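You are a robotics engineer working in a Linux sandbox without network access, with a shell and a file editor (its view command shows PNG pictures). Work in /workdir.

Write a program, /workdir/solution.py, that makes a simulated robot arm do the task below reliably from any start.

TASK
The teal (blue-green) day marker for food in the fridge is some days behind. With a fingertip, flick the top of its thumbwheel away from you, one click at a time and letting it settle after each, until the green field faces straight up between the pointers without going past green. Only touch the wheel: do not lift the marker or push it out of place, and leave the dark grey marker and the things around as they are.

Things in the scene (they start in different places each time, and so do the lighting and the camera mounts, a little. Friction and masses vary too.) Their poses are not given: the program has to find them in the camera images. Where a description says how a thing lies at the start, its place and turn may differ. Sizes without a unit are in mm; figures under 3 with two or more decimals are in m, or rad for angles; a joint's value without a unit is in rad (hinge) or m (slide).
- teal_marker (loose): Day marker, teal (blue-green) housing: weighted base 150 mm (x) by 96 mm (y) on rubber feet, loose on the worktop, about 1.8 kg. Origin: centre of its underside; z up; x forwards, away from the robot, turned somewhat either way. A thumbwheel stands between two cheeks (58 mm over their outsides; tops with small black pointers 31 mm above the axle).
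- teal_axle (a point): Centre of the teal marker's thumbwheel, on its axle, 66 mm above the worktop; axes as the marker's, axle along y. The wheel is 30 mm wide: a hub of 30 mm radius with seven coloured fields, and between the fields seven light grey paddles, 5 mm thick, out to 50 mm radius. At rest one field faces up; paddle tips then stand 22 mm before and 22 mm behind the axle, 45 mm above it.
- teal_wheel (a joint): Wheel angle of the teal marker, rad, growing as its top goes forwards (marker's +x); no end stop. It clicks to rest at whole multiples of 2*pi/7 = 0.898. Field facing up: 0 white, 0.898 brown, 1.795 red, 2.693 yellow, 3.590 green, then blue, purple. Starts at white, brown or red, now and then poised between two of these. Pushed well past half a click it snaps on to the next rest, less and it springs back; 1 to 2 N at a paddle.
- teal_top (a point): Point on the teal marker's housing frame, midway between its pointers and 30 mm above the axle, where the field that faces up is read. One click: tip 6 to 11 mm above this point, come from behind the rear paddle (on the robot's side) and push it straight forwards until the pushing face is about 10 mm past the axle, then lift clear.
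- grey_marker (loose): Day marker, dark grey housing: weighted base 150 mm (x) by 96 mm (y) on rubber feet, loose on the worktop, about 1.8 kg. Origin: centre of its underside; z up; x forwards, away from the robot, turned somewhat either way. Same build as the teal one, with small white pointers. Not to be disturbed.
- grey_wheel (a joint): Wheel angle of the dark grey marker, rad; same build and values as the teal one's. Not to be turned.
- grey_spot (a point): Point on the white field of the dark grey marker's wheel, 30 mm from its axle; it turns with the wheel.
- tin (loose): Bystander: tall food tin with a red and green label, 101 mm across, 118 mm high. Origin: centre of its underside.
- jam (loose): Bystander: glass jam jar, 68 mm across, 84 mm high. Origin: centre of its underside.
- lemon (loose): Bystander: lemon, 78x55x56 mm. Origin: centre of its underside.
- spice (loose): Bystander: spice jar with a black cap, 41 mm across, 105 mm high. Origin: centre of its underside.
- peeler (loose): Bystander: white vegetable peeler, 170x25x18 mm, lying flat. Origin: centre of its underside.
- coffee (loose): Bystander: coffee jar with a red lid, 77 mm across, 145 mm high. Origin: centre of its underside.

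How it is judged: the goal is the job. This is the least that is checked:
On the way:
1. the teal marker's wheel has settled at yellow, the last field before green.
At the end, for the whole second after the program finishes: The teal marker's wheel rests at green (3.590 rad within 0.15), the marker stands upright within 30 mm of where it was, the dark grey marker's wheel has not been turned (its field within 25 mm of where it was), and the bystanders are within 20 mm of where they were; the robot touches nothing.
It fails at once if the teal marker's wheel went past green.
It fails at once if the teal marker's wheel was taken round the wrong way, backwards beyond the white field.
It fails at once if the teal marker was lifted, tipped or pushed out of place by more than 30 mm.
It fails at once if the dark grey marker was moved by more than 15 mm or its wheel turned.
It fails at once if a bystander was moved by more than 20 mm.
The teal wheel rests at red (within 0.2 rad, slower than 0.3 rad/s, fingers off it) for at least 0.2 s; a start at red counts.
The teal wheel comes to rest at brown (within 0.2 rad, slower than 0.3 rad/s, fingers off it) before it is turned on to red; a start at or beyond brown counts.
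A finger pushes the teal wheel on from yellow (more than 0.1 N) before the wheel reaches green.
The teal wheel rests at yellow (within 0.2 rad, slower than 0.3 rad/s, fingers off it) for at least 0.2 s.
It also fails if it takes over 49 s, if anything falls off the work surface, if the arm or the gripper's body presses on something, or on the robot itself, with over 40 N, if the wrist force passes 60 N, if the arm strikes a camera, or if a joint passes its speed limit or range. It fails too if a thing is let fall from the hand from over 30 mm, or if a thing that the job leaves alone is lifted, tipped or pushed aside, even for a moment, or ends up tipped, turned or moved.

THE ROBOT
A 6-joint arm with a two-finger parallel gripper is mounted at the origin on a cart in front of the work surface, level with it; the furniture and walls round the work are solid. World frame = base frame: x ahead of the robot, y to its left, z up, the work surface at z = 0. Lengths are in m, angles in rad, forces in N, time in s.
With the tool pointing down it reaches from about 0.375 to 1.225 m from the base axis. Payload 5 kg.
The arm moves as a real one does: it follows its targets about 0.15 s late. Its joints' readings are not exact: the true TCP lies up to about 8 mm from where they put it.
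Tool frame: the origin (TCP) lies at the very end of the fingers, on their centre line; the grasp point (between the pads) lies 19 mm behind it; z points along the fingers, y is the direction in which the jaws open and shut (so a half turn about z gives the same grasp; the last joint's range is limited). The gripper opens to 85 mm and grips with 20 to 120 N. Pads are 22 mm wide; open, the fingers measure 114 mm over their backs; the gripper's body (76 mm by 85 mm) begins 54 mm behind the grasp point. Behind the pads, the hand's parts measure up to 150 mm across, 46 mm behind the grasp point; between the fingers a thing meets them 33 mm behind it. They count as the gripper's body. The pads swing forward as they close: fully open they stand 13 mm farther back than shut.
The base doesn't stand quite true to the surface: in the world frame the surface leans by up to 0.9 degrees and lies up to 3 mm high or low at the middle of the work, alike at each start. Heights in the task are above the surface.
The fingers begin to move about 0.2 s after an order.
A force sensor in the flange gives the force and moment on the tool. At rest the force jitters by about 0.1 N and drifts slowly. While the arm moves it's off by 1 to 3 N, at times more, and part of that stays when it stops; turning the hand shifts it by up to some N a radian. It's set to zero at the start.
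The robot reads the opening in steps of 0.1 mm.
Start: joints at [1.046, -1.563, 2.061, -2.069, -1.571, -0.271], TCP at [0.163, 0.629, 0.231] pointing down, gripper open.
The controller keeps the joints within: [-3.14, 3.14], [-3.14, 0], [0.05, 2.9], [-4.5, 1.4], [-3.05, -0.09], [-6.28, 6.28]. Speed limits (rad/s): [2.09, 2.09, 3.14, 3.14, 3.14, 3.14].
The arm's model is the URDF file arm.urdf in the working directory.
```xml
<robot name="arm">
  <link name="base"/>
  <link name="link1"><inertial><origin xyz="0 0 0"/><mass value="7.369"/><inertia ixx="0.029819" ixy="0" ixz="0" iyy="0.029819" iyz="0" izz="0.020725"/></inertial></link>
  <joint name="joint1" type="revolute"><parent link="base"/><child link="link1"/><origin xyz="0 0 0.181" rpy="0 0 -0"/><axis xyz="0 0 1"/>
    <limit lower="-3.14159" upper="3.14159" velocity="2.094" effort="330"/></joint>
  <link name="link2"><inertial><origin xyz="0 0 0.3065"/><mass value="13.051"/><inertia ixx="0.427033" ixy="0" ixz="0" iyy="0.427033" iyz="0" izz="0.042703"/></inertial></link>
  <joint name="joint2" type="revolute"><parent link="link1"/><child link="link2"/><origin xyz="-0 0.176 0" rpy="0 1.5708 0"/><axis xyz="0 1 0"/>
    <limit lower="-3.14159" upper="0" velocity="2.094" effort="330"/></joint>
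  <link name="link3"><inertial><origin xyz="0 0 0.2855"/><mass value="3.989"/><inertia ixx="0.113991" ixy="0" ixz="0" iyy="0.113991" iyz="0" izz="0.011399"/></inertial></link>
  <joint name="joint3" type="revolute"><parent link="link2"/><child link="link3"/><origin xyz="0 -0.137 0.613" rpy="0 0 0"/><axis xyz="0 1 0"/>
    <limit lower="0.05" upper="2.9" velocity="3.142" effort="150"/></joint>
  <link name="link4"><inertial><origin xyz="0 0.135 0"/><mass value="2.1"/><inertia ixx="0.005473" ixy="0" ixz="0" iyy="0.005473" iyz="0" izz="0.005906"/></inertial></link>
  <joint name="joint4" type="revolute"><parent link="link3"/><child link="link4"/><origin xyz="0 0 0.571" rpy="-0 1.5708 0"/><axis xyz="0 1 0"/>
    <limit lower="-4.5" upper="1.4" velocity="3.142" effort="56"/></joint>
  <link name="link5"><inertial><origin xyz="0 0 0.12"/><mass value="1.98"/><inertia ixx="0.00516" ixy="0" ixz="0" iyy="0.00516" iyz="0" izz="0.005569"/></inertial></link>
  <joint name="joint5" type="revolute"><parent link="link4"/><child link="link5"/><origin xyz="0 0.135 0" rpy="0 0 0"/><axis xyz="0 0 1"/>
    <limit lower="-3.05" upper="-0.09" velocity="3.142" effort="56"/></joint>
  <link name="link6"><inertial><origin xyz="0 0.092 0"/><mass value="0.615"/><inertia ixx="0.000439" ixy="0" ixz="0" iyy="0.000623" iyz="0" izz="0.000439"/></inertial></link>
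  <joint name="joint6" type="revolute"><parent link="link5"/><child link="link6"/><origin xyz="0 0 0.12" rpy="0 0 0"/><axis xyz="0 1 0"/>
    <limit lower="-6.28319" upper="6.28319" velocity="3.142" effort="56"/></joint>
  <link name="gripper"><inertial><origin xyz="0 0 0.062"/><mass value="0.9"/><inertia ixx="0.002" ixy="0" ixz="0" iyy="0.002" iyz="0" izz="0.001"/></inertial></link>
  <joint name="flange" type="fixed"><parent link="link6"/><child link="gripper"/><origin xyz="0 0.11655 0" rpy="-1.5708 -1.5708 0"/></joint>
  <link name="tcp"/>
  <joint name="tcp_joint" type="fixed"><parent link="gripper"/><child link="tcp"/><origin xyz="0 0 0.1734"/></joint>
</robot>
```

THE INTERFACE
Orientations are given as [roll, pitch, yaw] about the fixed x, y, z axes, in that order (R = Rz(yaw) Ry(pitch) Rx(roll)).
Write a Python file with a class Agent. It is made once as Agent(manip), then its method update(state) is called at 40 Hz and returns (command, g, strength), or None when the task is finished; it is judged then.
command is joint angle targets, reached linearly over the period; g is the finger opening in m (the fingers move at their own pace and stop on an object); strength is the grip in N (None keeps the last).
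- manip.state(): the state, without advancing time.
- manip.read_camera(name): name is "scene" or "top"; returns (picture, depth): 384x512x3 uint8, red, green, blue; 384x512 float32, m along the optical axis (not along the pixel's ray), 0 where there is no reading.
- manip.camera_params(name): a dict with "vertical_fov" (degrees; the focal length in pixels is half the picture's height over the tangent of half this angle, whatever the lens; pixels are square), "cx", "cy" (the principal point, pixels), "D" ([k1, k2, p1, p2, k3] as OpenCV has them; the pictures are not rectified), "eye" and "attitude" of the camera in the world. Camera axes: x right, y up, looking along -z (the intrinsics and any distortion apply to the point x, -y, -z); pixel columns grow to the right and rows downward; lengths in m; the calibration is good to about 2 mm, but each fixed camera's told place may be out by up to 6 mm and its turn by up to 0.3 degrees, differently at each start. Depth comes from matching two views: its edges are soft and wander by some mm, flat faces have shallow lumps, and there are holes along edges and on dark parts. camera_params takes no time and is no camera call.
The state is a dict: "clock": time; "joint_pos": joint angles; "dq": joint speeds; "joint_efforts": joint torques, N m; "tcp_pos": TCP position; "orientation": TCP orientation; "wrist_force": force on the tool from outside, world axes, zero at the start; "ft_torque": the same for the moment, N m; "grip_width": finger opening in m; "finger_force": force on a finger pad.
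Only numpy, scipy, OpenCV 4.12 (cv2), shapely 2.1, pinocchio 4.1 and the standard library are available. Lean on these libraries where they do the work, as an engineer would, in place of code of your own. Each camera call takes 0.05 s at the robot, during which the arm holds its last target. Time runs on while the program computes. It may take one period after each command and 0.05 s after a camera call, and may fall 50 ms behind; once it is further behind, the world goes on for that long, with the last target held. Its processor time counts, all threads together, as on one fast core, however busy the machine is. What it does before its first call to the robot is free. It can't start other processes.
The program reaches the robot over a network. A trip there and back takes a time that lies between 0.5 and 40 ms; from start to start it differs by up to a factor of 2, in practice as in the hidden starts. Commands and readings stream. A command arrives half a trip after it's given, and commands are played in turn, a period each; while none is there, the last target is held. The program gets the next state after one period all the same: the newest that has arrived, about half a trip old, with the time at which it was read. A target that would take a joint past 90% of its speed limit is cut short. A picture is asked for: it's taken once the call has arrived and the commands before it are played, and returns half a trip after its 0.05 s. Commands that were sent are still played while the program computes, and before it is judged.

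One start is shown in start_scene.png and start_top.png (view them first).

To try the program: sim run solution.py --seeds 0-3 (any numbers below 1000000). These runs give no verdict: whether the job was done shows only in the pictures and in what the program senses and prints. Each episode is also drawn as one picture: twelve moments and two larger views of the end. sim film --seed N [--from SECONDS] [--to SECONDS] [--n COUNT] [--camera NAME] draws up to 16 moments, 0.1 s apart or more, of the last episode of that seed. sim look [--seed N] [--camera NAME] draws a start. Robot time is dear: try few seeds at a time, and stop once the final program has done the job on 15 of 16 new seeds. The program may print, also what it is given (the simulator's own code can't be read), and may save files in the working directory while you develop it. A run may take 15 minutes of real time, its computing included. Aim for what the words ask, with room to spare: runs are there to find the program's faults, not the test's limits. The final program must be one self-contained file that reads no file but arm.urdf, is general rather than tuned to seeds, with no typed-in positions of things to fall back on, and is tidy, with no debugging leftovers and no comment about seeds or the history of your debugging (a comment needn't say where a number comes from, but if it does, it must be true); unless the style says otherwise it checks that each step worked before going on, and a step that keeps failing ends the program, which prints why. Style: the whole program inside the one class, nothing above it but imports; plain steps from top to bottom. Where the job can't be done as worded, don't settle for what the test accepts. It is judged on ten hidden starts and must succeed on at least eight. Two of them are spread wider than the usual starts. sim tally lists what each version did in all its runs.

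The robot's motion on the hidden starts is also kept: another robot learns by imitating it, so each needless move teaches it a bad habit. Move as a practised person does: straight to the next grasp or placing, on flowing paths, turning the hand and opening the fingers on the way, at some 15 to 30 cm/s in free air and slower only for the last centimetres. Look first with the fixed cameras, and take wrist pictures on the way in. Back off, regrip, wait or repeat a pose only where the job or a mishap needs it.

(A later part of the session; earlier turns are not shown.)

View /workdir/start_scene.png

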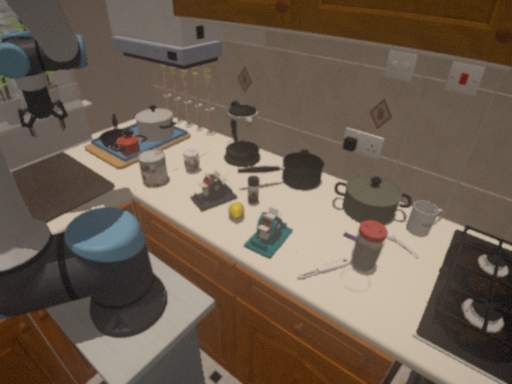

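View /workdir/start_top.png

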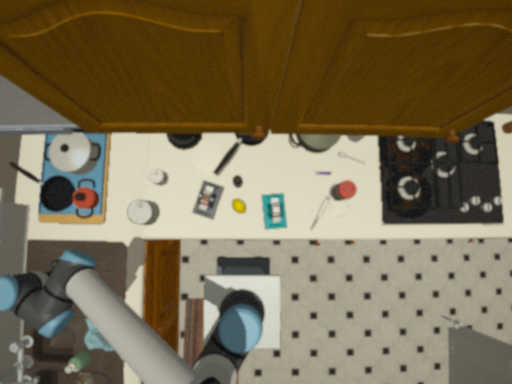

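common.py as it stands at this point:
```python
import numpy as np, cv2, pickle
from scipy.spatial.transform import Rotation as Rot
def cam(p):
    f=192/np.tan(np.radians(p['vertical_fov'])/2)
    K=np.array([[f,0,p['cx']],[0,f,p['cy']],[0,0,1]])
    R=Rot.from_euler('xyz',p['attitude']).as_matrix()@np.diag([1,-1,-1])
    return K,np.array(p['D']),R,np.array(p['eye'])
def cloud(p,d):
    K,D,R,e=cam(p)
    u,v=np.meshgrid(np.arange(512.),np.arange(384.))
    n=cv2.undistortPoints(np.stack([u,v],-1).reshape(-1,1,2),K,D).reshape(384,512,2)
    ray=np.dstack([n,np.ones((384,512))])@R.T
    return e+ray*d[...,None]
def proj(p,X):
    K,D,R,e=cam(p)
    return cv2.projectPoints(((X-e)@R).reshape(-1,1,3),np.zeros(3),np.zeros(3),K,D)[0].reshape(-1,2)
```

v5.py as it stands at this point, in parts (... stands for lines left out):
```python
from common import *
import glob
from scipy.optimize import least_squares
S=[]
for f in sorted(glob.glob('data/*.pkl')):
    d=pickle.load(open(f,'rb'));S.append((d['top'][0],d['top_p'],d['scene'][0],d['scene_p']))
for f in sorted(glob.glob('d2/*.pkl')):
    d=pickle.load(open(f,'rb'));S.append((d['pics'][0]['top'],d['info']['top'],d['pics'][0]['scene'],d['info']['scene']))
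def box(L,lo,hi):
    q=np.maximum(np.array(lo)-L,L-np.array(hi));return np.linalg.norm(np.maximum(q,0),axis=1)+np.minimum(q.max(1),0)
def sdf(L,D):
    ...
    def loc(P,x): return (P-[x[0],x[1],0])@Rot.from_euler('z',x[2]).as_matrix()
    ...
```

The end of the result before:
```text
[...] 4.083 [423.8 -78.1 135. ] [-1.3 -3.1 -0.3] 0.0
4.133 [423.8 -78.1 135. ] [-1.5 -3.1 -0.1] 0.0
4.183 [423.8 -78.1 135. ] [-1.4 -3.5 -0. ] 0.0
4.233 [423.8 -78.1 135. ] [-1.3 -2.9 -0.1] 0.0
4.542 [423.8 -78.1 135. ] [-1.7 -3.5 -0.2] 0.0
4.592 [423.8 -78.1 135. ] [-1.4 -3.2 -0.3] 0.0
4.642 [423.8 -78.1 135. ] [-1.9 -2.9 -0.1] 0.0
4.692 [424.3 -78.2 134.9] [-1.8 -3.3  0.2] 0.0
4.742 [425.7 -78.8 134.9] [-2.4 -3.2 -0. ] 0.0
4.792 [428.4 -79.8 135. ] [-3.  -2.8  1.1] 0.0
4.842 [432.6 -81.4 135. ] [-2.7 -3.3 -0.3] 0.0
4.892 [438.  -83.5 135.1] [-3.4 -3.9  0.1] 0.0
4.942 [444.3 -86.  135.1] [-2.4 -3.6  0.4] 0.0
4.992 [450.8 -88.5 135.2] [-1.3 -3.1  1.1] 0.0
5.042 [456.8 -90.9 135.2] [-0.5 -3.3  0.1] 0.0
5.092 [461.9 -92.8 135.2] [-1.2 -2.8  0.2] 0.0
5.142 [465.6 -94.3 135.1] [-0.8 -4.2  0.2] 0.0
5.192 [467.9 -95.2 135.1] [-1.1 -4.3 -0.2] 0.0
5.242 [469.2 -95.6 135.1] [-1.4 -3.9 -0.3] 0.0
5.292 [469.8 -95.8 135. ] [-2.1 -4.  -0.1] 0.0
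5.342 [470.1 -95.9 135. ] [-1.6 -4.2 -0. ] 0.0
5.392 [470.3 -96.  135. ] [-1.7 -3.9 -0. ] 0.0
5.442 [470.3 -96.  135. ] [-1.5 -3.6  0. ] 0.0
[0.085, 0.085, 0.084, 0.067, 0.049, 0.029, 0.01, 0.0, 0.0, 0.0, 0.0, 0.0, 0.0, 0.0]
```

```bash
cd /workdir; cat > solution.py <<'E'
import itertools

import cv2
import numpy as np
import pinocchio as pin
from scipy.interpolate import CubicSpline
from scipy.optimize import least_squares
from scipy.spatial import ConvexHull
from scipy.spatial.transform import Rotation
from scipy.special import ndtr


class Agent:
    """Flicks the teal day marker's thumbwheel on to green, one click at a time.

    The top camera finds the marker. The scene camera then measures both the
    marker and the shut fingertips, so that the errors of the camera's mount and
    of the joints' readings drop out, and it reads the wheel after every flick.
    Lengths are in m. The axle frame has its origin at the wheel's centre, x
    forwards and z up. The wheel's turn is counted in clicks from white.
    """

    RATE = 40
    CLICK = 2 * np.pi / 7
    FIELDS = ("white", "brown", "red", "yellow", "green", "blue", "purple")
    FIELD_RGB = np.array([[.9, .9, .9], [.5, .29, .16], [.85, .13, .1], [.9, .75, .08],
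                          [.15, .55, .2], [.12, .25, .75], [.45, .2, .6]])
    PADDLE_RGB = (.8, .8, .8)
    HOUSING_RGB = (.08, .5, .5)
    GOAL = 4                    # green

    AXLE_HEIGHT = 0.066
    PADDLE_RADIUS = 0.050
    FINGER_HALF = 0.011         # from the TCP to the pushing face
    PUSH_HEIGHT = 0.0375        # tip above the axle, between the hub and the paddle's tip
    PUSH_END = 0.010            # pushing face past the axle
    LOOK_POINT = np.array([-0.002, 0.0, 0.074])     # tip clear above the wheel
    TRAVEL_HEIGHT = 0.20        # above everything on the worktop
    FORCE_LIMIT = 12.0          # N, far more than a click takes
    TRIES = 3

    class Failure(Exception):
        """A step did not work."""

    def __init__(self, manip):
        self.model = pin.buildModelFromUrdf("arm.urdf")
        self.data = self.model.createData()
        self.tcp = self.model.getFrameId("tcp")
        self.build_shapes()
        self.manip = manip
        self.cameras = {name: self.calibrate(name) for name in ("top", "scene")}
        self.steps = self.job()

    def update(self, state):
        self.state = state
        try:
            joints = next(self.steps, None)
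        except self.Failure as why:
            print("Stopped:", why)
            return None
        return None if joints is None else (joints, 0.0, 40.0)

    # ------------------------------------------------------------------ the job

    def job(self):
        """Yields one joint target per period."""
        self.joints = np.array(self.state["joint_pos"])
        self.target = np.array(self.state["tcp_pos"])
        self.yaw = self.state["orientation"][2]
        self.tip_error = np.zeros(3)
        self.tip_errors = []

        # 1. Find the marker while the arm is out of the way.
        yield from self.retry(self.find_marker)

        # 2. Swing over to it, shutting the fingers and turning the hand on the way.
        yield from self.approach()

        # 3. See where the fingertips really are and which field is up.
        turn = yield from self.look()
        print("The wheel starts at", self.describe(turn))

        # 4. Flick, let the wheel settle and read it again, until green is up.
        misses = 0
        while turn < self.GOAL - 0.25:
            field = int(np.floor(turn + 0.25))
            yield from self.flick(turn - field, misses)
            turn = yield from self.look()
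            print("After the flick it shows", self.describe(turn))
            misses = 0 if turn > field + 0.75 else misses + 1
            if misses == self.TRIES:
                raise self.Failure("the wheel does not click on from " + self.FIELDS[field])

        # 5. The fingers are already clear of the wheel.
        if turn > self.GOAL + 0.25:
            raise self.Failure("the wheel is past green")
        print("Done: green faces up.")

    def approach(self):
        """One arc round the base, coming down to the look point."""
        goal = self.tcp_for(self.LOOK_POINT)
        ends = np.array([self.target, goal])
        share = np.linspace(0, 1, 9)[1:]
        radius = np.interp(share, [0, 1], np.hypot(ends[:, 0], ends[:, 1]))
        bearing = np.interp(share, [0, 1], np.arctan2(ends[:, 1], ends[:, 0]))
        to_go = (1 - share) * np.linalg.norm(goal - self.target)
        height = np.interp(share, [0, 1], [self.target[2], self.TRAVEL_HEIGHT])
        height += (goal[2] - self.TRAVEL_HEIGHT) * np.exp(-(to_go / 0.09) ** 2)
        path = np.column_stack([radius * np.cos(bearing), radius * np.sin(bearing), height])
        yield from self.move(path, speed=0.30, ramp=0.6, yaw=self.marker_yaw)

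    def look(self):
        """Lets arm and wheel come to rest, then returns the wheel's turn."""
        yield from self.settle()
        if not self.tip_errors:
            yield from self.retry(self.find_fingertips)
        return (yield from self.retry(self.read_wheel))

    def flick(self, part_turn, misses):
        """Loops down behind the rear paddle, pushes it over the top and lifts clear."""
        # On a poised wheel the paddle stands upright and the one behind it is higher.
        lean = (part_turn - 0.5) * self.CLICK
        height = self.PUSH_HEIGHT + 0.006 * max(part_turn, 0) - 0.0015 * misses
        behind = self.PADDLE_RADIUS * np.sin(lean) - self.FINGER_HALF - 0.014
        end = self.PUSH_END - self.FINGER_HALF + 0.003 * misses
        swoop = [(behind + 0.014, 0.066), (behind, 0.050), (behind + 0.002, height + 0.002),
                 (behind + 0.008, height)]
        push = [(x, height) for x in np.linspace(behind + 0.008, end, 6)[1:]]
        path = [self.tcp_for((x, 0, z)) for x, z in swoop + push]
        speeds = [0.15, 0.15, 0.10] + [0.06] * (len(path) - 2)

        force_at_rest = np.array(self.state["wrist_force"])
        blocked = False
        for joints in self.move(path, speeds, ramp=0.2):
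            yield joints
            blocked = np.linalg.norm(self.state["wrist_force"] - force_at_rest) > self.FORCE_LIMIT
            if blocked:
                print("The fingers met something hard; lifting clear.")
                self.target = np.array(self.state["tcp_pos"])
                self.tip_errors.clear()
                break
        top = self.tcp_for(self.LOOK_POINT)
        lift = [np.append(self.target[:2], top[2] - 0.01), top] if blocked else [top]
        yield from self.move(lift, speed=0.15, ramp=0.2)

    def retry(self, measure):
        """Repeats a measurement on fresh pictures until it passes its own checks."""
        for attempt in range(1, self.TRIES + 1):
            try:
                return measure()
            except self.Failure:
                if attempt == self.TRIES:
                    raise
            yield from [self.joints] * 4

    def describe(self, turn):
        if abs(turn - round(turn)) <= 0.25:
            return self.FIELDS[round(turn) % 7]
        return "half-way from " + self.FIELDS[int(turn) % 7]

    # ------------------------------------------------------------------- motion

    def tcp_for(self, point):
        """The TCP reading that puts the true fingertip at a point of the axle frame."""
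        return self.axle + self.axes @ point - self.tip_error

    def move(self, path, speed, ramp, yaw=None):
        """Follows a spline from the last target, easing in and out over `ramp` seconds.

        `speed` is one value, or one for the start and one for each point of the path.
        """
        points = np.vstack([self.target, path])
        knots = np.append(0, np.cumsum(np.linalg.norm(np.diff(points, axis=0), axis=1)))
        curve = CubicSpline(knots, points, bc_type="natural")
        along = np.linspace(0, knots[-1], 200)
        pace = 1 / np.interp(along, knots, np.broadcast_to(speed, knots.shape))
        times = np.append(0, np.cumsum(pace[1:] * np.diff(along)))
        window = np.hanning(round(ramp * self.RATE) + 2)[1:-1]
        ticks = np.diff(np.linspace(0, times[-1], int(times[-1] * self.RATE) + 2))
        eased = np.cumsum(np.convolve(ticks, window / window.sum()))
        first_yaw = self.yaw
        for distance in np.interp(eased, times, along):
            self.target = curve(distance)
            if yaw is not None:
                self.yaw = first_yaw + (yaw - first_yaw) * distance / knots[-1]
            yield self.solve_joints()

    def solve_joints(self):
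        """Inverse kinematics for the current target, tool pointing down."""
        goal = pin.SE3(Rotation.from_euler("xyz", [np.pi, 0, self.yaw]).as_matrix(), self.target)
        joints = self.joints
        for _ in range(20):
            pin.framesForwardKinematics(self.model, self.data, joints)
            error = pin.log6(self.data.oMf[self.tcp].actInv(goal)).vector
            if np.linalg.norm(error) < 1e-6:
                break
            jacobian = pin.computeFrameJacobian(self.model, self.data, joints, self.tcp)
            joints = joints + np.linalg.solve(jacobian, error)
        inside = (joints > self.model.lowerPositionLimit) & (joints < self.model.upperPositionLimit)
        if np.linalg.norm(error) > 1e-4 or not inside.all():
            raise self.Failure("the marker is out of reach")
        self.joints = joints
        return joints

    def settle(self):
        """Holds the target until the arm has caught up with it and the fingers are shut."""
        for _ in range(2 * self.RATE):
            there = np.linalg.norm(self.state["tcp_pos"] - self.target) < 0.0007
            if there and self.state["grip_width"] < 0.002:
                return
            yield self.joints
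        raise self.Failure("the hand does not come to rest, shut, above the wheel")

    # --------------------------------------------------------------- perception

    def find_marker(self):
        """Sets the axle frame, as the scene camera sees it."""
        centre, yaw = self.find_teal_base()
        self.empty_picture, points = self.photograph("scene")
        points = points[np.linalg.norm(points[..., :2] - centre, axis=-1) < 0.2]
        points[:, :2] -= centre

        # The worktop round the marker gives its height and lean.
        flat = points[(np.hypot(points[:, 0], points[:, 1]) > 0.1) & (abs(points[:, 2]) < 0.025)]
        if len(flat) < 500:
            raise self.Failure("too little of the worktop shows round the teal marker")
        plane = least_squares(lambda p: flat[:, :2] @ p[:2] + p[2] - flat[:, 2],
                              [0, 0, np.median(flat[:, 2])], loss="cauchy", f_scale=0.002).x
        lean = Rotation.from_rotvec([plane[1], -plane[0], 0])

        def frame(pose):
            axes = (lean * Rotation.from_euler("z", pose[2])).as_matrix()
            foot = np.append(pose[:2], pose[:2] @ plane[:2] + plane[2])
            return foot + self.AXLE_HEIGHT * axes[:, 2], axes

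        def local(pose, points):
            axle, axes = frame(pose)
            return (points - axle) @ axes

        # The housing and the hub give its place and turn.
        pose, solids = np.array([0, 0, yaw]), self.housing + [self.hub]
        for margin in (0.012, 0.005):
            size = (0.075 + margin, 0.048 + margin, self.AXLE_HEIGHT - 0.006)
            near = points[(abs(local(pose, points)) < size).all(axis=1)]
            if len(near) < 200:
                raise self.Failure("the scene camera sees too little of the teal marker")
            fit = least_squares(lambda p: self.distance(solids, local(p, near)), pose,
                                loss="cauchy", f_scale=0.002, x_scale=[1, 1, 20], ftol=1e-4)
            pose = fit.x
        if np.median(abs(fit.fun)) > 0.003 or abs(pose[2] - yaw) > 0.2:
            raise self.Failure("the two cameras disagree about the teal marker")
        self.axle, self.axes = frame(pose)
        self.axle[:2] += centre
        self.marker_yaw = pose[2]

    def find_teal_base(self):
        """Centre and yaw of the teal rectangle of the base's size, from the top camera."""
        picture, points = self.photograph("top")
        hsv = cv2.cvtColor(cv2.blur(picture, (2, 2)), cv2.COLOR_RGB2HSV)
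        teal = (cv2.inRange(hsv, (76, 55, 35), (96, 255, 255)) > 0) & (abs(points[..., 2] - 0.04) < 0.07)
        count, labels = cv2.connectedComponents(cv2.dilate(teal.astype(np.uint8), np.ones((3, 3))))
        areas = np.bincount(labels[teal], minlength=count)
        for label in np.argsort(-areas)[:np.count_nonzero(areas > 200)]:
            patch = points[teal & (labels == label)][:, :2].astype(np.float32)
            centre, (length, width), angle = cv2.minAreaRect(patch * 1000)
            if length < width:
                length, width, angle = width, length, angle - 90
            if abs(length - 150) < 25 and abs(width - 96) < 20:
                return np.array(centre) / 1000, np.radians((angle + 90) % 180 - 90)
        raise self.Failure("the top camera shows no teal marker")

    def find_fingertips(self):
        """Measures how far the fingertips are seen from where the joints put them."""
        picture, points = self.photograph("scene")
        tcp = np.array(self.state["tcp_pos"])
        axes = Rotation.from_euler("z", self.yaw).as_matrix()

        # The depth picture gives a first guess.
        local = (points - tcp) @ axes
        local = local[(abs(local[..., :2]) < 0.03).all(axis=-1) & (abs(local[..., 2] - 0.01) < 0.026)]
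        if len(local) < 30:
            raise self.Failure("the scene camera does not see the fingertips")
        bottom = np.percentile(local[:, 2], 4)
        local = local[local[:, 2] < bottom + 0.025]
        guess = least_squares(lambda e: self.distance([self.fingers], local - np.append(e, bottom)),
                              np.median(local[:, :2], axis=0), loss="cauchy", f_scale=0.002).x
        error = np.append(guess, bottom)

        def outline(error):
            corners = self.project(tcp + (self.finger_corners + error) @ axes.T)
            return ConvexHull(corners).equations

        # Their dark outline against the picture without the arm sharpens it.
        grey, empty = picture.mean(axis=2), self.empty_picture.mean(axis=2)
        for _ in range(2):
            tip = tcp + axes @ error
            (u, v), (_, v_top) = self.project(np.array([tip, tip + (0, 0, 0.016)]))
            rows, cols = np.mgrid[round(v_top):round(v) + 9, round(u) - 10:round(u) + 11].reshape(2, -1)
            pixels = np.column_stack([cols, rows])
            outside = self.distance([outline(error)], pixels)
            core, band = outside < -1.2, outside < 3
            local = (points[rows[core], cols[core]] - tcp) @ axes
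            local = local[np.isfinite(local[:, 0])]
            if len(local) < 6:
                raise self.Failure("the depth picture has a hole at the fingertips")
            seen, behind = grey[rows[band], cols[band]], empty[rows[band], cols[band]]

            def misfit(p):
                cover = ndtr(-self.distance([outline(p[:3])], pixels[band]) / 0.8)
                shade = cover * p[3] + (1 - cover) * p[4] * behind - seen
                return np.append(shade / 12, self.distance([self.fingers], local - p[:3]) / 0.002)

            start = np.append(error, [np.median(grey[rows[core], cols[core]]), 1])
            fit = least_squares(misfit, start, loss="soft_l1", x_scale=[1e-3] * 3 + [10, 0.1], ftol=1e-4)
            error = fit.x[:3]
        self.dbg = (np.median(abs(fit.fun)), fit.x[3:], np.append(guess, bottom) - error, outline(error))
        if np.median(abs(fit.fun)) > 1.5 or np.linalg.norm(error) > 0.025:
            raise self.Failure("the fingertips do not look as they should")
        self.tip_errors.append(axes @ error)
        self.tip_error = np.mean(self.tip_errors, axis=0)

    def read_wheel(self):
        """The wheel's turn: the one whose drawn colours best match the picture."""
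        picture, _ = self.photograph("scene")
        camera = self.cameras["scene"]
        corners = self.project(self.axle + self.box((-.05, .05), (-.015, .015), (-.02, .05)) @ self.axes.T)
        (left, top), (right, bottom) = corners.min(axis=0).astype(int), corners.max(axis=0).astype(int) + 2
        rays = camera["rays"][top:bottom, left:right] @ self.axes
        eye = (camera["eye"] - self.axle) @ self.axes

        housing = self.cast(self.housing, eye, rays)
        hub = self.cast([self.hub], eye, rays)
        on_hub = eye + rays * np.minimum(hub, 9)[..., None]
        clicks_behind_top = np.arctan2(-on_hub[..., 0], on_hub[..., 2]) / self.CLICK
        tread = (hub < housing) & (abs(on_hub[..., 1]) < 0.0145)

        def tint(colours):
            """Red-green and yellow-blue contrast over the hub's tread, less its mean."""
            red, green, blue = colours[tread].T
            contrast = np.array([red - green, (red + green - 2 * blue) / 3 ** 0.5]) / (red + green + blue)
            contrast -= contrast.mean(axis=1, keepdims=True)
            return contrast.ravel() / np.linalg.norm(contrast)

        seen = tint(picture[top:bottom, left:right] + 10.0)
        scores = {}
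        for part in np.arange(8) / 8:
            turned = Rotation.from_euler("y", part * self.CLICK).as_matrix()
            paddles = self.cast(self.paddles, eye @ turned, rays @ turned)
            for whole in range(7):
                drawn = self.FIELD_RGB[np.round(clicks_behind_top + whole + part).astype(int) % 7]
                drawn[~tread | (paddles < hub)] = self.PADDLE_RGB
                drawn[housing < np.minimum(hub, paddles)] = self.HOUSING_RGB
                scores[(whole + part + 0.5) % 7 - 0.5] = seen @ tint(cv2.GaussianBlur(drawn, (5, 5), 0.9))
        turn = max(scores, key=scores.get)
        rival = max(score for other, score in scores.items() if abs(other - turn) > 0.6)
        self.dbg2 = (scores[turn], rival, scores)
        if scores[turn] < 0.6 or scores[turn] < rival + 0.03:
            raise self.Failure("the wheel's colours cannot be read")
        return turn

    # ------------------------------------------------------- cameras and shapes

    def calibrate(self, name):
        """A camera's intrinsics and pose, and each pixel's ray in the world."""
        told = self.manip.camera_params(name)
        focal = 192 / np.tan(np.radians(told["vertical_fov"]) / 2)
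        matrix = np.array([[focal, 0, told["cx"]], [0, focal, told["cy"]], [0, 0, 1]])
        axes = Rotation.from_euler("xyz", told["attitude"]).as_matrix() * (1, -1, -1)
        lens = np.array(told["D"])
        flat = cv2.initUndistortRectifyMap  # placeholder
        pixels = np.dstack(np.meshgrid(np.arange(512.0), np.arange(384.0)))
        flat = cv2.undistortPoints(pixels.reshape(-1, 1, 2), matrix, lens).reshape(pixels.shape)
        rays = np.dstack([flat, np.ones((384, 512))]) @ axes.T
        return {"matrix": matrix, "lens": lens, "axes": axes, "eye": np.array(told["eye"]), "rays": rays}

    def photograph(self, name):
        """A picture and its pixels' world points (NaN without a reading)."""
        picture, depth = self.manip.read_camera(name)
        camera = self.cameras[name]
        return picture, camera["eye"] + camera["rays"] * np.where(depth > 0, depth, np.nan)[..., None]

    def project(self, points):
        """World points as pixels of the scene camera."""
        camera = self.cameras["scene"]
        ahead = (points - camera["eye"]) @ camera["axes"]
        return cv2.projectPoints(ahead, np.zeros(3), np.zeros(3), camera["matrix"], camera["lens"])[0][:, 0]

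    def build_shapes(self):
        """The marker (axle frame) and the shut fingers (from the tip) as convex solids."""
        def solid(corners):
            return np.unique(ConvexHull(corners).equations.round(6), axis=0)

        def disc(radius, sides):
            return [(radius * np.sin(a), y, radius * np.cos(a))
                    for a in np.linspace(0, 2 * np.pi, 20, endpoint=False) for y in sides]

        floor = -self.AXLE_HEIGHT
        self.housing = [solid(self.box((-.075, .075), (-.048, .048), (floor - .01, floor + .012)))]
        for side in (-1, 1):
            cheek = (side * .019, side * .029)
            self.housing += [
                solid(np.vstack([disc(.0295, cheek), self.box((-.032, .032), cheek, [floor])])),
                solid(self.box((side * .058, side * .062), (-.03, .03), (floor, floor + .033)))]
        self.hub = solid(disc(.030, (-.015, .015)))
        paddle = self.box((-.0025, .0025), (-.015, .015), (.02, self.PADDLE_RADIUS))
        self.paddles = [solid(Rotation.from_euler("y", (k + 0.5) * self.CLICK).apply(paddle))
                        for k in range(7)]
        wide = (-self.FINGER_HALF, self.FINGER_HALF)
        self.finger_corners = np.vstack([self.box(wide, (-.007, .007), [0]),
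                                         self.box(wide, (-.012, .012), (.012, .04))])
        self.fingers = solid(self.finger_corners)

    @staticmethod
    def box(xs, ys, zs):
        return np.array(list(itertools.product(xs, ys, zs)))

    @staticmethod
    def distance(solids, points):
        """Signed distance of points from the nearest of some convex shapes, by their faces."""
        return np.min([(points @ s[:, :-1].T + s[:, -1]).max(axis=1) for s in solids], axis=0)

    @staticmethod
    def cast(solids, eye, rays):
        """How far each ray runs to the first of some convex solids (inf if it meets none)."""
        nearest = np.full(rays.shape[:-1], np.inf)
        for faces in solids:
            slope = rays @ faces[:, :3].T
            reach = -(faces[:, :3] @ eye + faces[:, 3]) / slope
            enter = np.where(slope < 0, reach, 0).max(axis=-1)
            leave = np.where(slope > 0, reach, np.inf).min(axis=-1)
            nearest = np.where(enter < leave, np.minimum(nearest, enter), nearest)
        return nearest
E
sed -i '/# placeholder/d' solution.py
cat > off.py <<'E'
from common import *
import glob,time,solution
class M:
    def camera_params(s,n): return s.p[n]
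    def read_camera(s,n): return s.im[n]
def mk(p,im):
    m=M();m.p=p;m.im=im;a=solution.Agent(m);t=time.process_time();a.find_marker();a.t=time.process_time()-t;a.tip_errors=[];return m,a
def rw(a):
    t=time.process_time()
    try:r=a.read_wheel()
    except a.Failure as e:r=str(e)
    return r,np.round(a.dbg2[:2],2),round(time.process_time()-t,3)
if __name__=='__main__':
  for f in sorted(glob.glob('data/*.pkl')):
    d=pickle.load(open(f,'rb'))
    for i in (0,1):
        m,a=mk(dict(top=d['top_p'],scene=d['scene_p']),dict(top=d['top'][i],scene=d['scene'][i]))
        print(f,np.round(a.axle*1e3,1),round(np.degrees(a.marker_yaw),1),round(a.t,3),rw(a))
  E=[];ims=[]
  for f in sorted(glob.glob('d2/*.pkl')):
    d=pickle.load(open(f,'rb'));m,a=mk(d['info'],dict(d['pics'][0]))
    print(f,np.round(a.axle*1e3,1),round(np.degrees(a.marker_yaw),1),rw(a))
    for pic in d['pics']:
        if pic['tag'] not in('over',):continue
        m.im=pic;a.state=pic['st'];a.yaw=a.state['orientation'][2];a.tip_errors=[];t=time.process_time()
        try:a.find_fingertips()
        except a.Failure as e: print(e);continue
        t=time.process_time()-t
        ze=(a.axle[2]-.066-a.tip_error[2])-(.0042+.012*a.axle[1]);E.append(ze)
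        print('   ',pic['tag'],np.round(a.tip_error*1e3,1),'zerr %.1f'%(ze*1e3),round(a.dbg[0],2),np.round(a.dbg[1],2),np.round(a.dbg[2]*1e3,1),round(t,3),rw(a))
  print(np.mean(E)*1e3,np.std(E)*1e3)
E
OMP_NUM_THREADS=1 python3 off.py
```

```text
data/g000.pkl [408.4 180.   67.2] 33.9 0.142 (np.float64(2.0), array([0.92, 0.58]), 0.049)
data/g000.pkl [413.5 172.   67.2] 29.0 0.166 ("the wheel's colours cannot be read", array([0.6 , 0.34]), 0.048)
data/g001.pkl [408.5 168.7  75.5] -22.9 0.139 (np.float64(2.0), array([0.96, 0.52]), 0.059)
data/g001.pkl [408.4 168.2  75.5] -23.0 0.129 (np.float64(2.0), array([0.96, 0.52]), 0.058)
data/g002.pkl [547.2 -83.9  66. ] -2.0 0.203 (np.float64(2.0), array([0.97, 0.44]), 0.058)
data/g002.pkl [547.1 -84.6  66.3] -3.1 0.194 (np.float64(2.0), array([0.97, 0.43]), 0.057)
data/g003.pkl [ 433.8 -220.8   62.5] 15.4 0.294 (np.float64(0.625), array([0.91, 0.73]), 0.056)
data/g003.pkl [ 435.2 -228.7   62.5] 10.6 0.25 (np.float64(0.625), array([0.83, 0.66]), 0.055)
data/g004.pkl [ 410.1 -102.4   67.3] -11.2 0.177 (np.float64(2.0), array([0.95, 0.47]), 0.067)
data/g004.pkl [ 410.7 -102.    67.3] -11.3 0.208 (np.float64(2.0), array([0.97, 0.46]), 0.066)
data/g005.pkl [393.8 147.4  71.1] 3.6 0.123 (np.float64(1.0), array([0.96, 0.74]), 0.059)
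data/g005.pkl [393.5 147.3  71.1] 3.4 0.112 (np.float64(1.0), array([0.96, 0.73]), 0.061)
d2/e11036.pkl [ 475.1 -112.    71.7] 1.8 (np.float64(1.0), array([0.96, 0.81]), 0.059)
    over [-6.4  6.6  4.4] zerr -1.6 0.39 [71.12  1.02] [-0.3  1.9 -1. ] 0.112 (np.float64(1.0), array([0.96, 0.81]), 0.061)
    over [-5.1  7.4  3.4] zerr -0.6 0.37 [69.9   1.02] [  1.6   0.6 -11.3] 0.136 (np.float64(1.0), array([0.97, 0.82]), 0.06)
d2/e18195.pkl [ 464.3 -183.4   71.2] 15.5 (np.float64(1.0), array([0.98, 0.85]), 0.053)
    over [-0.6  7.2  3.2] zerr -0.0 0.61 [88.37  0.99] [ 0.4  3.  -3.9] 0.097 (np.float64(1.0), array([0.98, 0.86]), 0.05)
    over [-1.   6.9  3.9] zerr -0.7 0.63 [88.84  0.98] [  2.6   4.1 -13.1] 0.111 (np.float64(1.0), array([0.98, 0.86]), 0.053)
d2/e19860.pkl [ 492.  -197.1   70.6] 36.4 (np.float64(1.0), array([0.93, 0.79]), 0.046)
the fingertips do not look as they should
the fingertips do not look as they should
d2/e31409.pkl [494.2 314.5  73.7] -0.2 (np.float64(1.0), array([0.92, 0.74]), 0.051)
    over [ 0.  -0.4 -0.1] zerr -0.2 0.57 [81.79  1.01] [-0.8  1.2 -3.2] 0.108 (np.float64(1.0), array([0.92, 0.77]), 0.05)
    over [-0.3 -0.4  0.2] zerr -0.5 0.52 [82.33  1.01] [-1.4  1.9 -5.9] 0.103 (np.float64(1.0), array([0.93, 0.77]), 0.051)
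d2/e7519.pkl [547.2 -83.9  66. ] -2.0 (np.float64(2.0), array([0.97, 0.44]), 0.056)
    over [ 0.1  3.7 -0.4] zerr -2.8 0.42 [60.55  1.02] [-0.1 -0.5 -4.6] 0.085 (np.float64(2.0), array([0.96, 0.44]), 0.042)
d2/e9602.pkl [466.6 -96.7  65.6] -21.3 (np.float64(1.0), array([0.9 , 0.73]), 0.047)
    over [-2.3  6.2 -4.2] zerr 0.8 0.46 [77.44  1.02] [-19.  -10.8   2.1] 0.135 (np.float64(1.0), array([0.92, 0.82]), 0.063)
    over [-3.6  5.6 -3.3] zerr -0.2 0.63 [79.32  1.03] [ 0.3 -0.8  2.8] 0.101 (np.float64(1.0), array([0.93, 0.83]), 0.062)
-0.6511762019209865 0.9589879142310476
```

```bash
cd /workdir; python3 - <<'E'
s=open('solution.py').read()
a=s.index("        # The housing and the hub give its place");b=s.index("        if np.median(abs(fit.fun)) > 0.003")
s=s[:a]+'''        def fit_from(pose, points):
            return least_squares(lambda p: self.distance(self.housing + [self.hub], local(p, points)), pose,
                                 loss="cauchy", f_scale=0.002, x_scale=[1, 1, 20], ftol=1e-3)

        def points_on_marker(pose, margin):
            size = (0.075 + margin, 0.048 + margin, self.AXLE_HEIGHT - 0.006)
            return points[(abs(local(pose, points)) < size).all(axis=1)]

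        # The housing and the hub give its place and turn. The thin cheeks also fit
        # by their hidden faces, so the fit is started farther from the camera too.
        near = points_on_marker(np.array([0, 0, yaw]), 0.015)
        if len(near) < 200:
            raise self.Failure("the scene camera sees too little of the teal marker")
        away = centre - self.cameras["scene"]["eye"][:2]
        starts = [np.append(shift * away / np.linalg.norm(away), yaw) for shift in (0, 0.01, 0.02)]
        pose = min((fit_from(start, near[::3]) for start in starts), key=lambda fit: fit.cost).x
        fit = fit_from(pose, points_on_marker(pose, 0.005))
        pose = fit.x
'''+s[b:]
a=s.index("        # The depth picture gives a first guess.");b=s.index("        # Their dark outline")
s=s[:a]+'''        def outline(error):
            corners = self.project(tcp + (self.finger_corners + error) @ axes.T)
            return ConvexHull(corners).equations

        def window(error):
            """Pixels round the fingers' last centimetres, and how far outside them each lies."""
            (u, v), (_, v_top) = self.project(tcp + axes @ error + [(0, 0, 0), (0, 0, 0.016)])
            rows, cols = np.mgrid[round(v_top):round(v) + 9, round(u) - 10:round(u) + 11].reshape(2, -1)
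            return rows, cols, self.distance([outline(error)], np.column_stack([cols, rows]))

        # First guess: slide the expected outline over what the depth shows above the wheel.
        camera = self.cameras["scene"]
        above = ((np.linalg.norm(points[..., :2] - tcp[:2], axis=-1) < 0.04)
                 & (points[..., 2] > self.axle[2] + self.PADDLE_RADIUS + 0.003))
        rows, cols, outside = window(np.zeros(3))
        weight = np.select([outside < 0, outside < 3], [1, -1])
        down, right = max(itertools.product(range(-8, 9), repeat=2),
                          key=lambda shift: weight @ above[rows + shift[0], cols + shift[1]])
        found = (outside < 0) & above[rows + down, cols + right]
        if np.count_nonzero(found) < 12:
            raise self.Failure("the scene camera does not see the fingertips")
        rows, cols = rows[found], cols[found]
        eye, rays = (camera["eye"] - tcp) @ axes, camera["rays"][rows, cols] @ axes
        expected = eye + rays * np.minimum(self.cast([self.fingers], eye, rays), 9)[:, None]
        error = np.median((points[rows + down, cols + right] - tcp) @ axes - expected, axis=0)
        self.g0 = error

'''+s[b:]
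a=s.index("            tip = tcp + axes @ error\n");b=s.index("            core, band")
s=s[:a]+'''            rows, cols, outside = window(error)
            pixels = np.column_stack([cols, rows])
'''+s[b:]
s=s.replace("np.append(guess, bottom) - error","self.g0 - error")
open('solution.py','w').write(s)
s=open('off.py').read()
s=s.replace("        t=time.process_time()-t\n","        t=time.process_time()-t;ims.append(ov(a,pic))\n").replace("if __name__","""def ov(a,pic):
    tip=a.state['tcp_pos']+a.tip_errors[-1];u,v=a.project(tip[None])[0].astype(int);z=6
    im=cv2.resize(cv2.copyMakeBorder(pic['scene'][0][...,::-1],0,0,0,0,0)[v-16:v+64,u-26:u+27],None,fx=z,fy=z,interpolation=cv2.INTER_CUBIC)
    def hull(X,c):
        p=(a.project(X)-[u-26,v-16]+.5)*z;cv2.polylines(im,[cv2.convexHull(p.astype(np.int32))],True,c,1)
    hull(tip+a.finger_corners@Rot.from_euler('z',a.yaw).as_matrix().T,(0,0,255))
    hull(a.axle+a.box((-.075,.075),(-.048,.048),(-.054,-.064))@a.axes.T,(0,255,255))
    for k in (-2,-1,0):hull(a.axle+Rot.from_euler('y',(k+.5)*a.CLICK).apply(a.box((-.0025,.0025),(-.015,.015),(.03,.05)))@a.axes.T,(255,0,0))
    return im
if __name__""")
s+="  cv2.imwrite('z.png',cv2.vconcat([cv2.hconcat(ims[0::2]),cv2.hconcat(ims[1::2]+[ims[0]*0])]))\n"
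open('off.py','w').write(s)
E
OMP_NUM_THREADS=1 python3 off.py
```

View /workdir/z.png

```text
data/g000.pkl [408.4 180.   67.2] 33.7 0.169 (np.float64(2.0), array([0.92, 0.58]), 0.048)
data/g000.pkl [408.9 180.6  67.2] 32.9 0.154 (np.float64(2.0), array([0.92, 0.63]), 0.047)
data/g001.pkl [408.4 168.6  75.5] -22.8 0.196 (np.float64(2.0), array([0.95, 0.51]), 0.058)
data/g001.pkl [408.4 168.3  75.5] -22.9 0.164 (np.float64(2.0), array([0.96, 0.52]), 0.061)
data/g002.pkl [547.  -83.9  66. ] -1.5 0.211 (np.float64(2.0), array([0.97, 0.44]), 0.053)
data/g002.pkl [547.1 -84.7  66.3] -3.8 0.201 (np.float64(2.0), array([0.98, 0.43]), 0.057)
data/g003.pkl [ 433.8 -221.    62.5] 15.3 0.237 (np.float64(0.625), array([0.91, 0.73]), 0.053)
data/g003.pkl [ 433.6 -221.1   62.6] 15.0 0.217 (np.float64(0.625), array([0.9 , 0.73]), 0.053)
data/g004.pkl [ 410.1 -102.3   67.3] -11.5 0.198 (np.float64(2.0), array([0.95, 0.48]), 0.066)
data/g004.pkl [ 410.7 -102.    67.3] -11.3 0.168 (np.float64(2.0), array([0.96, 0.46]), 0.069)
data/g005.pkl [393.8 147.4  71.1] 3.7 0.146 (np.float64(1.0), array([0.96, 0.74]), 0.057)
data/g005.pkl [393.4 147.3  71.1] 3.4 0.153 (np.float64(1.0), array([0.96, 0.76]), 0.058)
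d2/e11036.pkl [ 475.2 -112.    71.7] 1.8 (np.float64(1.0), array([0.95, 0.81]), 0.056)
    over [-6.4  6.6  4.4] zerr -1.6 0.39 [71.13  1.02] [-0.1 -0.   3.9] 0.098 (np.float64(1.0), array([0.96, 0.81]), 0.058)
    over [-5.1  7.4  3.4] zerr -0.6 0.38 [69.93  1.02] [ 1.4 -2.6  0.3] 0.097 (np.float64(1.0), array([0.96, 0.82]), 0.057)
d2/e18195.pkl [ 464.6 -183.1   71.2] 14.6 (np.float64(1.0), array([0.98, 0.85]), 0.048)
    over [-0.6  7.2  3.2] zerr -0.0 0.57 [88.4   0.99] [1.  0.2 3.9] 0.095 (np.float64(1.0), array([0.99, 0.86]), 0.049)
    over [-1.1  6.8  3.9] zerr -0.7 0.57 [88.97  0.99] [0.3 0.1 4.2] 0.093 (np.float64(1.0), array([0.98, 0.86]), 0.049)
d2/e19860.pkl [ 492.  -197.2   70.6] 36.5 (np.float64(1.0), array([0.92, 0.8 ]), 0.047)
    over [-1.9  9.3  4.5] zerr -1.7 0.45 [87.87  1.  ] [ 1.2 -0.3 -1.1] 0.086 (np.float64(1.0), array([0.93, 0.81]), 0.048)
    over [-1.3  9.6  4.1] zerr -1.3 0.42 [87.79  1.  ] [ 0.9 -3.2 -1. ] 0.087 (np.float64(1.0), array([0.93, 0.81]), 0.046)
d2/e31409.pkl [494.3 314.4  73.7] -0.7 (np.float64(1.0), array([0.92, 0.74]), 0.052)
    over [-0.2 -0.5  0.1] zerr -0.4 0.52 [81.9   1.01] [ 0.3 -0.2  4.3] 0.092 (np.float64(1.0), array([0.92, 0.77]), 0.052)
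    over [-0.3 -0.4  0.2] zerr -0.6 0.51 [82.3   1.01] [ 0.4 -0.3  4.2] 0.094 (np.float64(1.0), array([0.93, 0.77]), 0.053)
d2/e7519.pkl [547.1 -83.9  66. ] -2.5 (np.float64(2.0), array([0.97, 0.44]), 0.057)
    over [ 0.1  3.7 -0.5] zerr -2.8 0.43 [60.62  1.03] [ 1.4  1.2 -2.3] 0.099 (np.float64(2.0), array([0.96, 0.44]), 0.056)
d2/e9602.pkl [466.7 -96.7  65.6] -21.5 (np.float64(1.0), array([0.92, 0.73]), 0.061)
    over [-4.1  5.  -2.7] zerr -0.7 0.6 [78.77  1.02] [ 0.3 -0.1  3.1] 0.103 (np.float64(1.0), array([0.93, 0.82]), 0.062)
    over [-3.6  5.6 -3.3] zerr -0.2 0.63 [79.27  1.03] [ 0.2 -0.8  3.6] 0.095 (np.float64(1.0), array([0.93, 0.84]), 0.061)
-0.9544270282145098 0.7728395258684707
```

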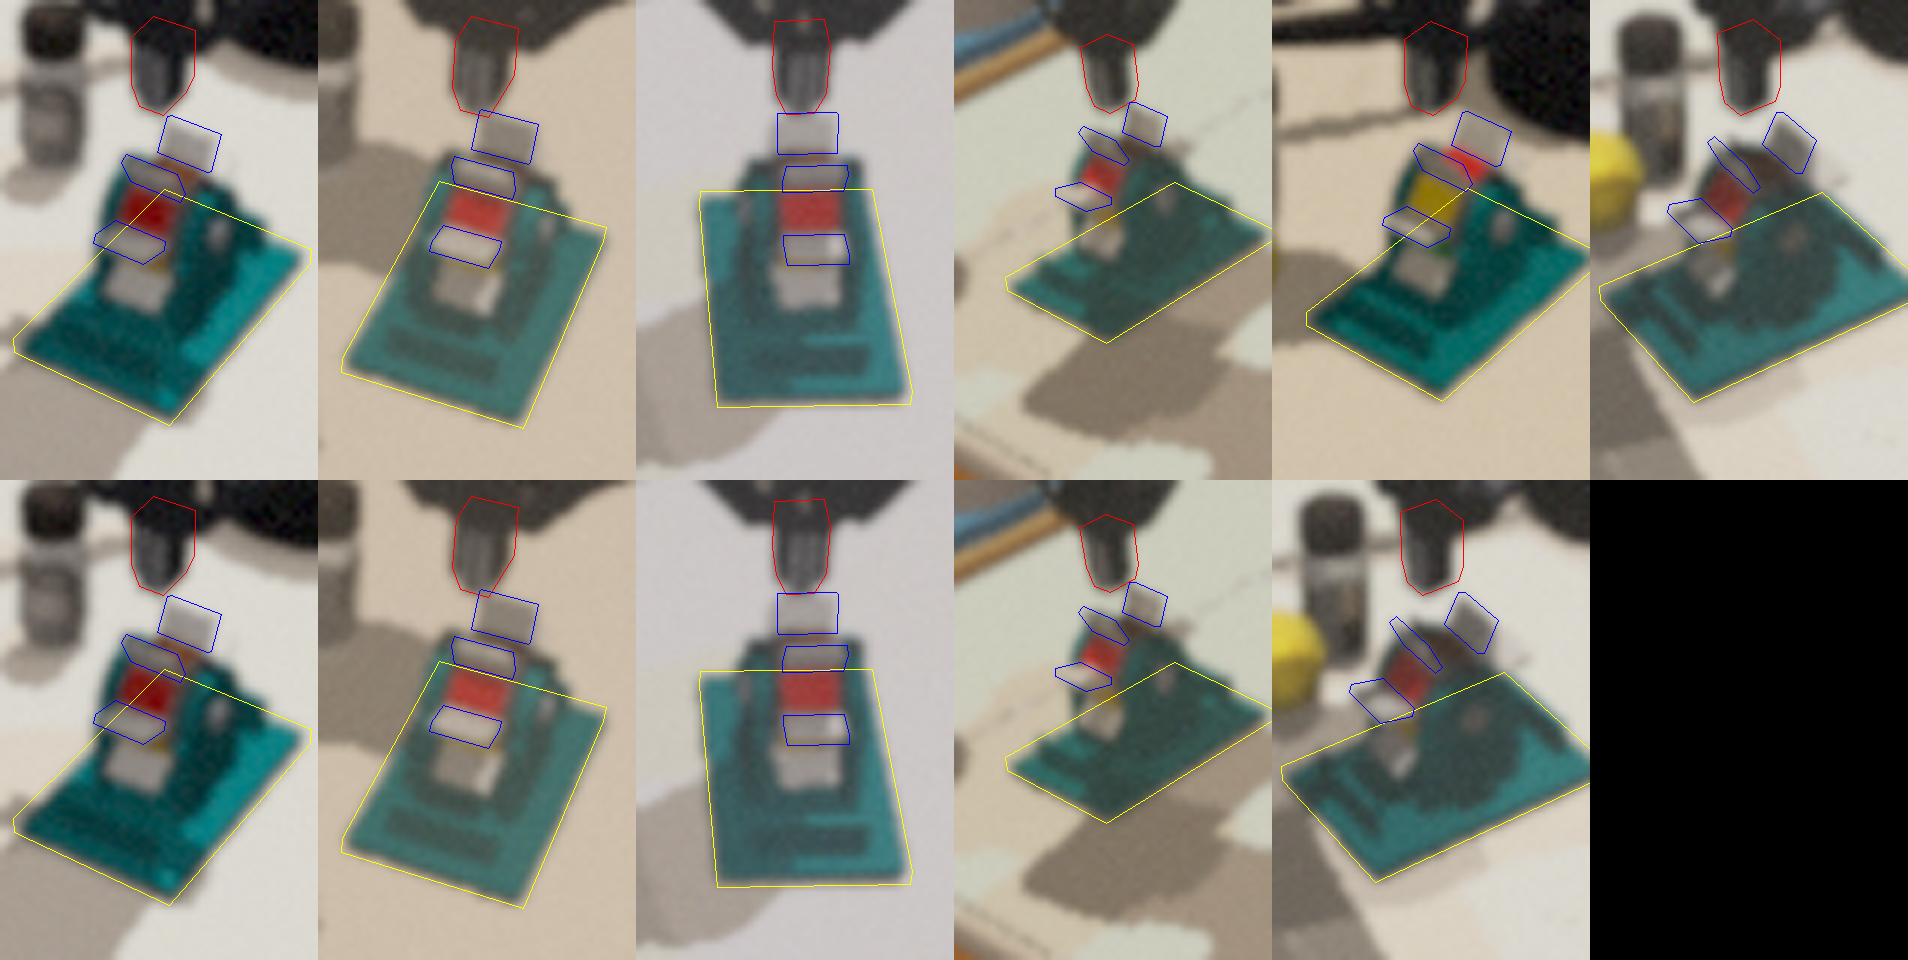

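```bash
cd /workdir; sed -i 's/self.dbg = (np.median(abs(fit.fun))/self.dbg = (fit.cost\/len(fit.fun)/' solution.py; cat > scan.py <<'E'
from off import *
from scipy.spatial import ConvexHull
A=[]
for f in sorted(glob.glob('d2/*.pkl')):
    d=pickle.load(open(f,'rb'));A.append((d,)+mk(d['info'],dict(d['pics'][0])))
for hx,t0,t1,L in [(11,7,12,12),(11,7,10,12),(11,7,10,20),(11,6,12,25),(11,7,8,12),(11,5,10,12),(10,7,10,12),(10,5,10,12),(9,7,10,12),(9,5,11,12)]:
    C=[];E=[]
    for d,m,a in A:
        w=(-hx/1e3,hx/1e3);a.finger_corners=np.vstack([a.box(w,(-t0/1e3,t0/1e3),[0]),a.box(w,(-t1/1e3,t1/1e3),(L/1e3,.04))]);a.fingers=ConvexHull(a.finger_corners).equations
        for pic in d['pics']:
            if pic['tag']!='over':continue
            m.im=pic;a.state=pic['st'];a.yaw=a.state['orientation'][2];a.tip_errors=[];a.find_fingertips();C.append(a.dbg[0])
            E.append((a.axle[2]-.066-a.tip_error[2])-(.0042+.012*a.axle[1]))
    print(hx,t0,t1,L,round(np.mean(C),3),np.round([np.mean(E)*1e3,np.std(E)*1e3],2))
E
OMP_NUM_THREADS=1 python3 scan.py
```

```text
11 7 12 12 0.419 [-0.95  0.77]
11 7 10 12 0.438 [-1.46  0.66]
11 7 10 20 0.459 [-1.64  0.71]
11 6 12 25 0.444 [-0.6   0.68]
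11 7 8 12 0.517 [-2.46  0.74]
11 5 10 12 0.458 [-0.37  0.52]
10 7 10 12 0.396 [-1.61  0.72]
10 5 10 12 0.415 [-0.41  0.51]
9 7 10 12 0.365 [-1.6  0.8]
9 5 11 12 0.337 [-0.06  0.64]
```

```bash
cd /workdir; python3 - <<'E'
s=open('solution.py').read()
def cut(a,b,new):
    global s
    i=s.index(a);j=s.index(b,i);s=s[:i]+new+s[j:]
def rep(a,b):
    global s
    assert a in s,a
    s=s.replace(a,b)
cut("        wide = (-self.FINGER_HALF","        self.fingers = solid",'''        self.finger_corners = np.vstack([self.box((-.01, .01), (-.005, .005), [0]),
                                         self.box((-.01, .01), (-.011, .011), (.012, .04))])
''')
cut("        self.tip_errors = []\n","    def approach",'''
        # 1. Find the marker while the arm is out of the way.
        centre, yaw = yield from self.retry("top", self.find_teal_base)
        yield from self.retry("scene", self.fit_marker, centre, yaw)
        self.empty_picture = self.picture

        # 2. Swing over to it, shutting the fingers and turning the hand on the way.
        yield from self.approach()
        yield from self.settle()

        # 3. See where the fingertips really are and which field is up.
        yield from self.retry("scene", self.find_fingertips)
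        turn = yield from self.retry("scene", self.read_wheel, fresh=False)
        print("The wheel starts", self.describe(turn))

        # 4. Flick, let the wheel settle and read it again, until green is up.
        misses = 0
        while turn < self.GOAL:
            next_field = int(np.floor(turn)) + 1
            yield from self.flick(poised=turn % 1 > 0, misses=misses)
            yield from self.settle()
            turn = yield from self.retry("scene", self.read_wheel)
            print("After the flick it is", self.describe(turn))
            misses = 0 if turn >= next_field else misses + 1
            if misses == self.TRIES:
                raise self.Failure("the wheel does not click on to " + self.FIELDS[next_field])
            if misses:
                yield from self.retry("scene", self.fit_marker, self.axle[:2], self.marker_yaw)
                yield from self.retry("scene", self.find_fingertips)

        # 5. The fingers are already clear of the wheel.
        if turn > self.GOAL:
            raise self.Failure("the wheel is past green")
        print("Done: green faces up.")

''')
cut("    def look(self)","        end = self.PUSH_END",'''    def flick(self, poised, misses):
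        """Loops down behind the rear paddle, pushes it over the top and lifts clear."""
        # On a poised wheel the paddle stands upright and the one behind it is higher.
        paddle = 0.0 if poised else -self.PADDLE_RADIUS * np.sin(self.CLICK / 2)
        height = self.PUSH_HEIGHT + (0.003 if poised else 0.0) - 0.0015 * misses
        behind = paddle - self.FINGER_HALF - 0.014
''')
rep("                self.tip_errors.clear()\n","")
cut("    def retry(self","    # ------------------------------------------------------------------- motion",'''    def retry(self, camera, measure, *arguments, fresh=True):
        """Makes a measurement, on new pictures for as long as it fails its own checks."""
        for attempt in range(1, self.TRIES + 1):
            if fresh or attempt > 1:
                self.photograph(camera)
            try:
                return measure(*arguments)
            except self.Failure:
                if attempt == self.TRIES:
                    raise
            yield from [self.joints] * 4

    def describe(self, turn):
        return ("poised just after " if turn % 1 else "at ") + self.FIELDS[int(np.floor(turn))]

''')
cut("    def find_marker","        points[:, :2] -= centre",'''    def fit_marker(self, centre, yaw):
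        """Sets the axle frame, as the scene camera sees it, from a rough centre and yaw."""
        points = self.points[np.linalg.norm(self.points[..., :2] - centre, axis=-1) < 0.2]
''')
rep('''        picture, points = self.photograph("top")
        hsv = cv2.cvtColor(cv2.blur(picture, (2, 2)), cv2.COLOR_RGB2HSV)''','''        points = self.points
        hsv = cv2.cvtColor(cv2.GaussianBlur(self.picture, (3, 3), 0.6), cv2.COLOR_RGB2HSV)''')
rep('''        picture, points = self.photograph("scene")
''','''        points = self.points
''')
rep("picture.mean(axis=2), self.empty","self.picture.mean(axis=2), self.empty")
rep('''        self.tip_errors.append(axes @ error)
        self.tip_error = np.mean(self.tip_errors, axis=0)
''','''        self.tip_error = axes @ error
''')
rep('''        picture, _ = self.photograph("scene")
''','')
rep("tint(picture[","tint(self.picture[")
rep("np.arange(8) / 8","np.arange(10) / 10")
rep('''be read")
        return turn''','''be read")
        return round(2 * turn) / 2''')
rep("The wheel's turn: the one whose drawn colours best match the picture.","The wheel's turn, to half a click: the one whose drawn colours best match the picture.")
cut('        """A picture and its pixels',"    def project",'''        """Takes a picture and works out its pixels' world points (NaN without a reading)."""
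        self.picture, depth = self.manip.read_camera(name)
        camera = self.cameras[name]
        self.points = camera["eye"] + camera["rays"] * np.where(depth > 0, depth, np.nan)[..., None]

''')
rep("the two cameras disagree about the teal marker","the teal marker's shape does not fit the scene camera's view")
# take the find_teal_base method first
i=s.index("    def fit_marker");j=s.index("    def find_teal_base");k=s.index("    def find_fingertips")
s=s[:i]+s[j:k]+s[i:j]+s[k:]
# strip development probes
s=''.join(l for l in s.splitlines(True) if 'self.dbg' not in l and 'self.g0' not in l)
open('solution.py','w').write(s)
E
cat > mkdev.py <<'E'
s=open('solution.py').read()
s=s.replace("import itertools","import itertools, pickle")
s=s.replace("        self.state = state\n","        self.state = state\n        self.log.append(dict(state, target=getattr(self,'target',None)))\n")
s=s.replace("        self.manip = manip\n","        self.manip = manip; self.log=[]; self.pics=[]\n")
s=s.replace('''why)
            return None''','''why)
            joints = None''')
s=s.replace("        return None if joints is None","        if joints is None: pickle.dump(dict(log=self.log,pics=self.pics,p={n:self.manip.camera_params(n) for n in ('top','scene')},geo={k:getattr(self,k,None) for k in ('axle','axes','tip_error')}),open('d3/r%d.pkl'%int(self.cameras['top']['eye'][0]*1e6),'wb')); print('file',int(self.cameras['top']['eye'][0]*1e6))\n        return None if joints is None")
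s=s.replace("        camera = self.cameras[name]\n","        camera = self.cameras[name]; self.pics.append((name,self.picture,depth,self.state))\n")
s=s.replace("        if scores[turn] <","        print('   t %.2f read %.1f score %.2f rival %.2f'%(self.state['clock'],turn,scores[turn],rival))\n        if scores[turn] <")
s=s.replace("        self.tip_error = axes @ error\n","        self.tip_error = axes @ error\n        print('   axle',np.round(self.axle*1e3),round(np.degrees(self.marker_yaw)),'tip',np.round(self.tip_error*1e3,1),'fit %.2f'%np.median(abs(fit.fun)),'zerr %.1f'%(1e3*(self.axle[2]-.066-self.tip_error[2]-.0042-.012*self.axle[1])))\n")
open('dev.py','w').write(s)
E
mkdir -p d3; python3 mkdev.py; sim run dev.py --seeds 0-2
```

```text
seed 0: ran (8.48 s)
  peaks (forces smoothed over 0.04 s; joint_speed as a share of its limit): {'wrist_N': 4.48, 'joint_speed': 0.3}
  printed:
       axle [408. 168.  75.] -23 tip [-7.2 -3.   4.3] fit 0.36 zerr -1.1
       t 2.74 read 2.0 score 0.91 rival 0.52
    The wheel starts at red
       t 4.90 read 3.0 score 0.96 rival 0.49
    After the flick it is at yellow
       t 7.08 read 4.0 score 0.93 rival 0.32
    After the flick it is at green
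    Done: green faces up.
    file 347250
seed 1: ran (9.52 s)
  peaks (forces smoothed over 0.04 s; joint_speed as a share of its limit): {'wrist_N': 4.21, 'joint_speed': 0.26}
  printed:
       axle [547. -85.  66.] -3 tip [-0.8  3.6 -2.3] fit 0.52 zerr -0.6
       t 3.88 read 2.0 score 0.94 rival 0.45
    The wheel starts at red
       t 6.00 read 3.0 score 0.94 rival 0.34
    After the flick it is at yellow
       t 8.15 read 4.0 score 0.96 rival 0.31
    After the flick it is at green
    Done: green faces up.
    file 347028
seed 2: ran (13.92 s)
  peaks (forces smoothed over 0.04 s; joint_speed as a share of its limit): {'wrist_N': 4.84, 'joint_speed': 0.29}
  printed:
       axle [ 434. -221.   63.] 15 tip [-3.3 10.3 -3.4] fit 0.59 zerr -1.6
       t 4.37 read 0.6 score 0.92 rival 0.74
    The wheel starts poised just after white
       t 6.00 read 1.0 score 0.94 rival 0.84
    After the flick it is at brown
       t 8.18 read 2.0 score 0.93 rival 0.56
    After the flick it is at red
       t 10.36 read 3.0 score 0.92 rival 0.31
    After the flick it is at yellow
       t 12.53 read 4.0 score 0.94 rival 0.48
    After the flick it is at green
    Done: green faces up.
    file 333290
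seed 0 drawn, picture: /workdir/pics/film_17_0.png
seed 1 drawn, picture: /workdir/pics/film_17_1.png
seed 2 drawn, picture: /workdir/pics/film_17_2.png
3 run
```

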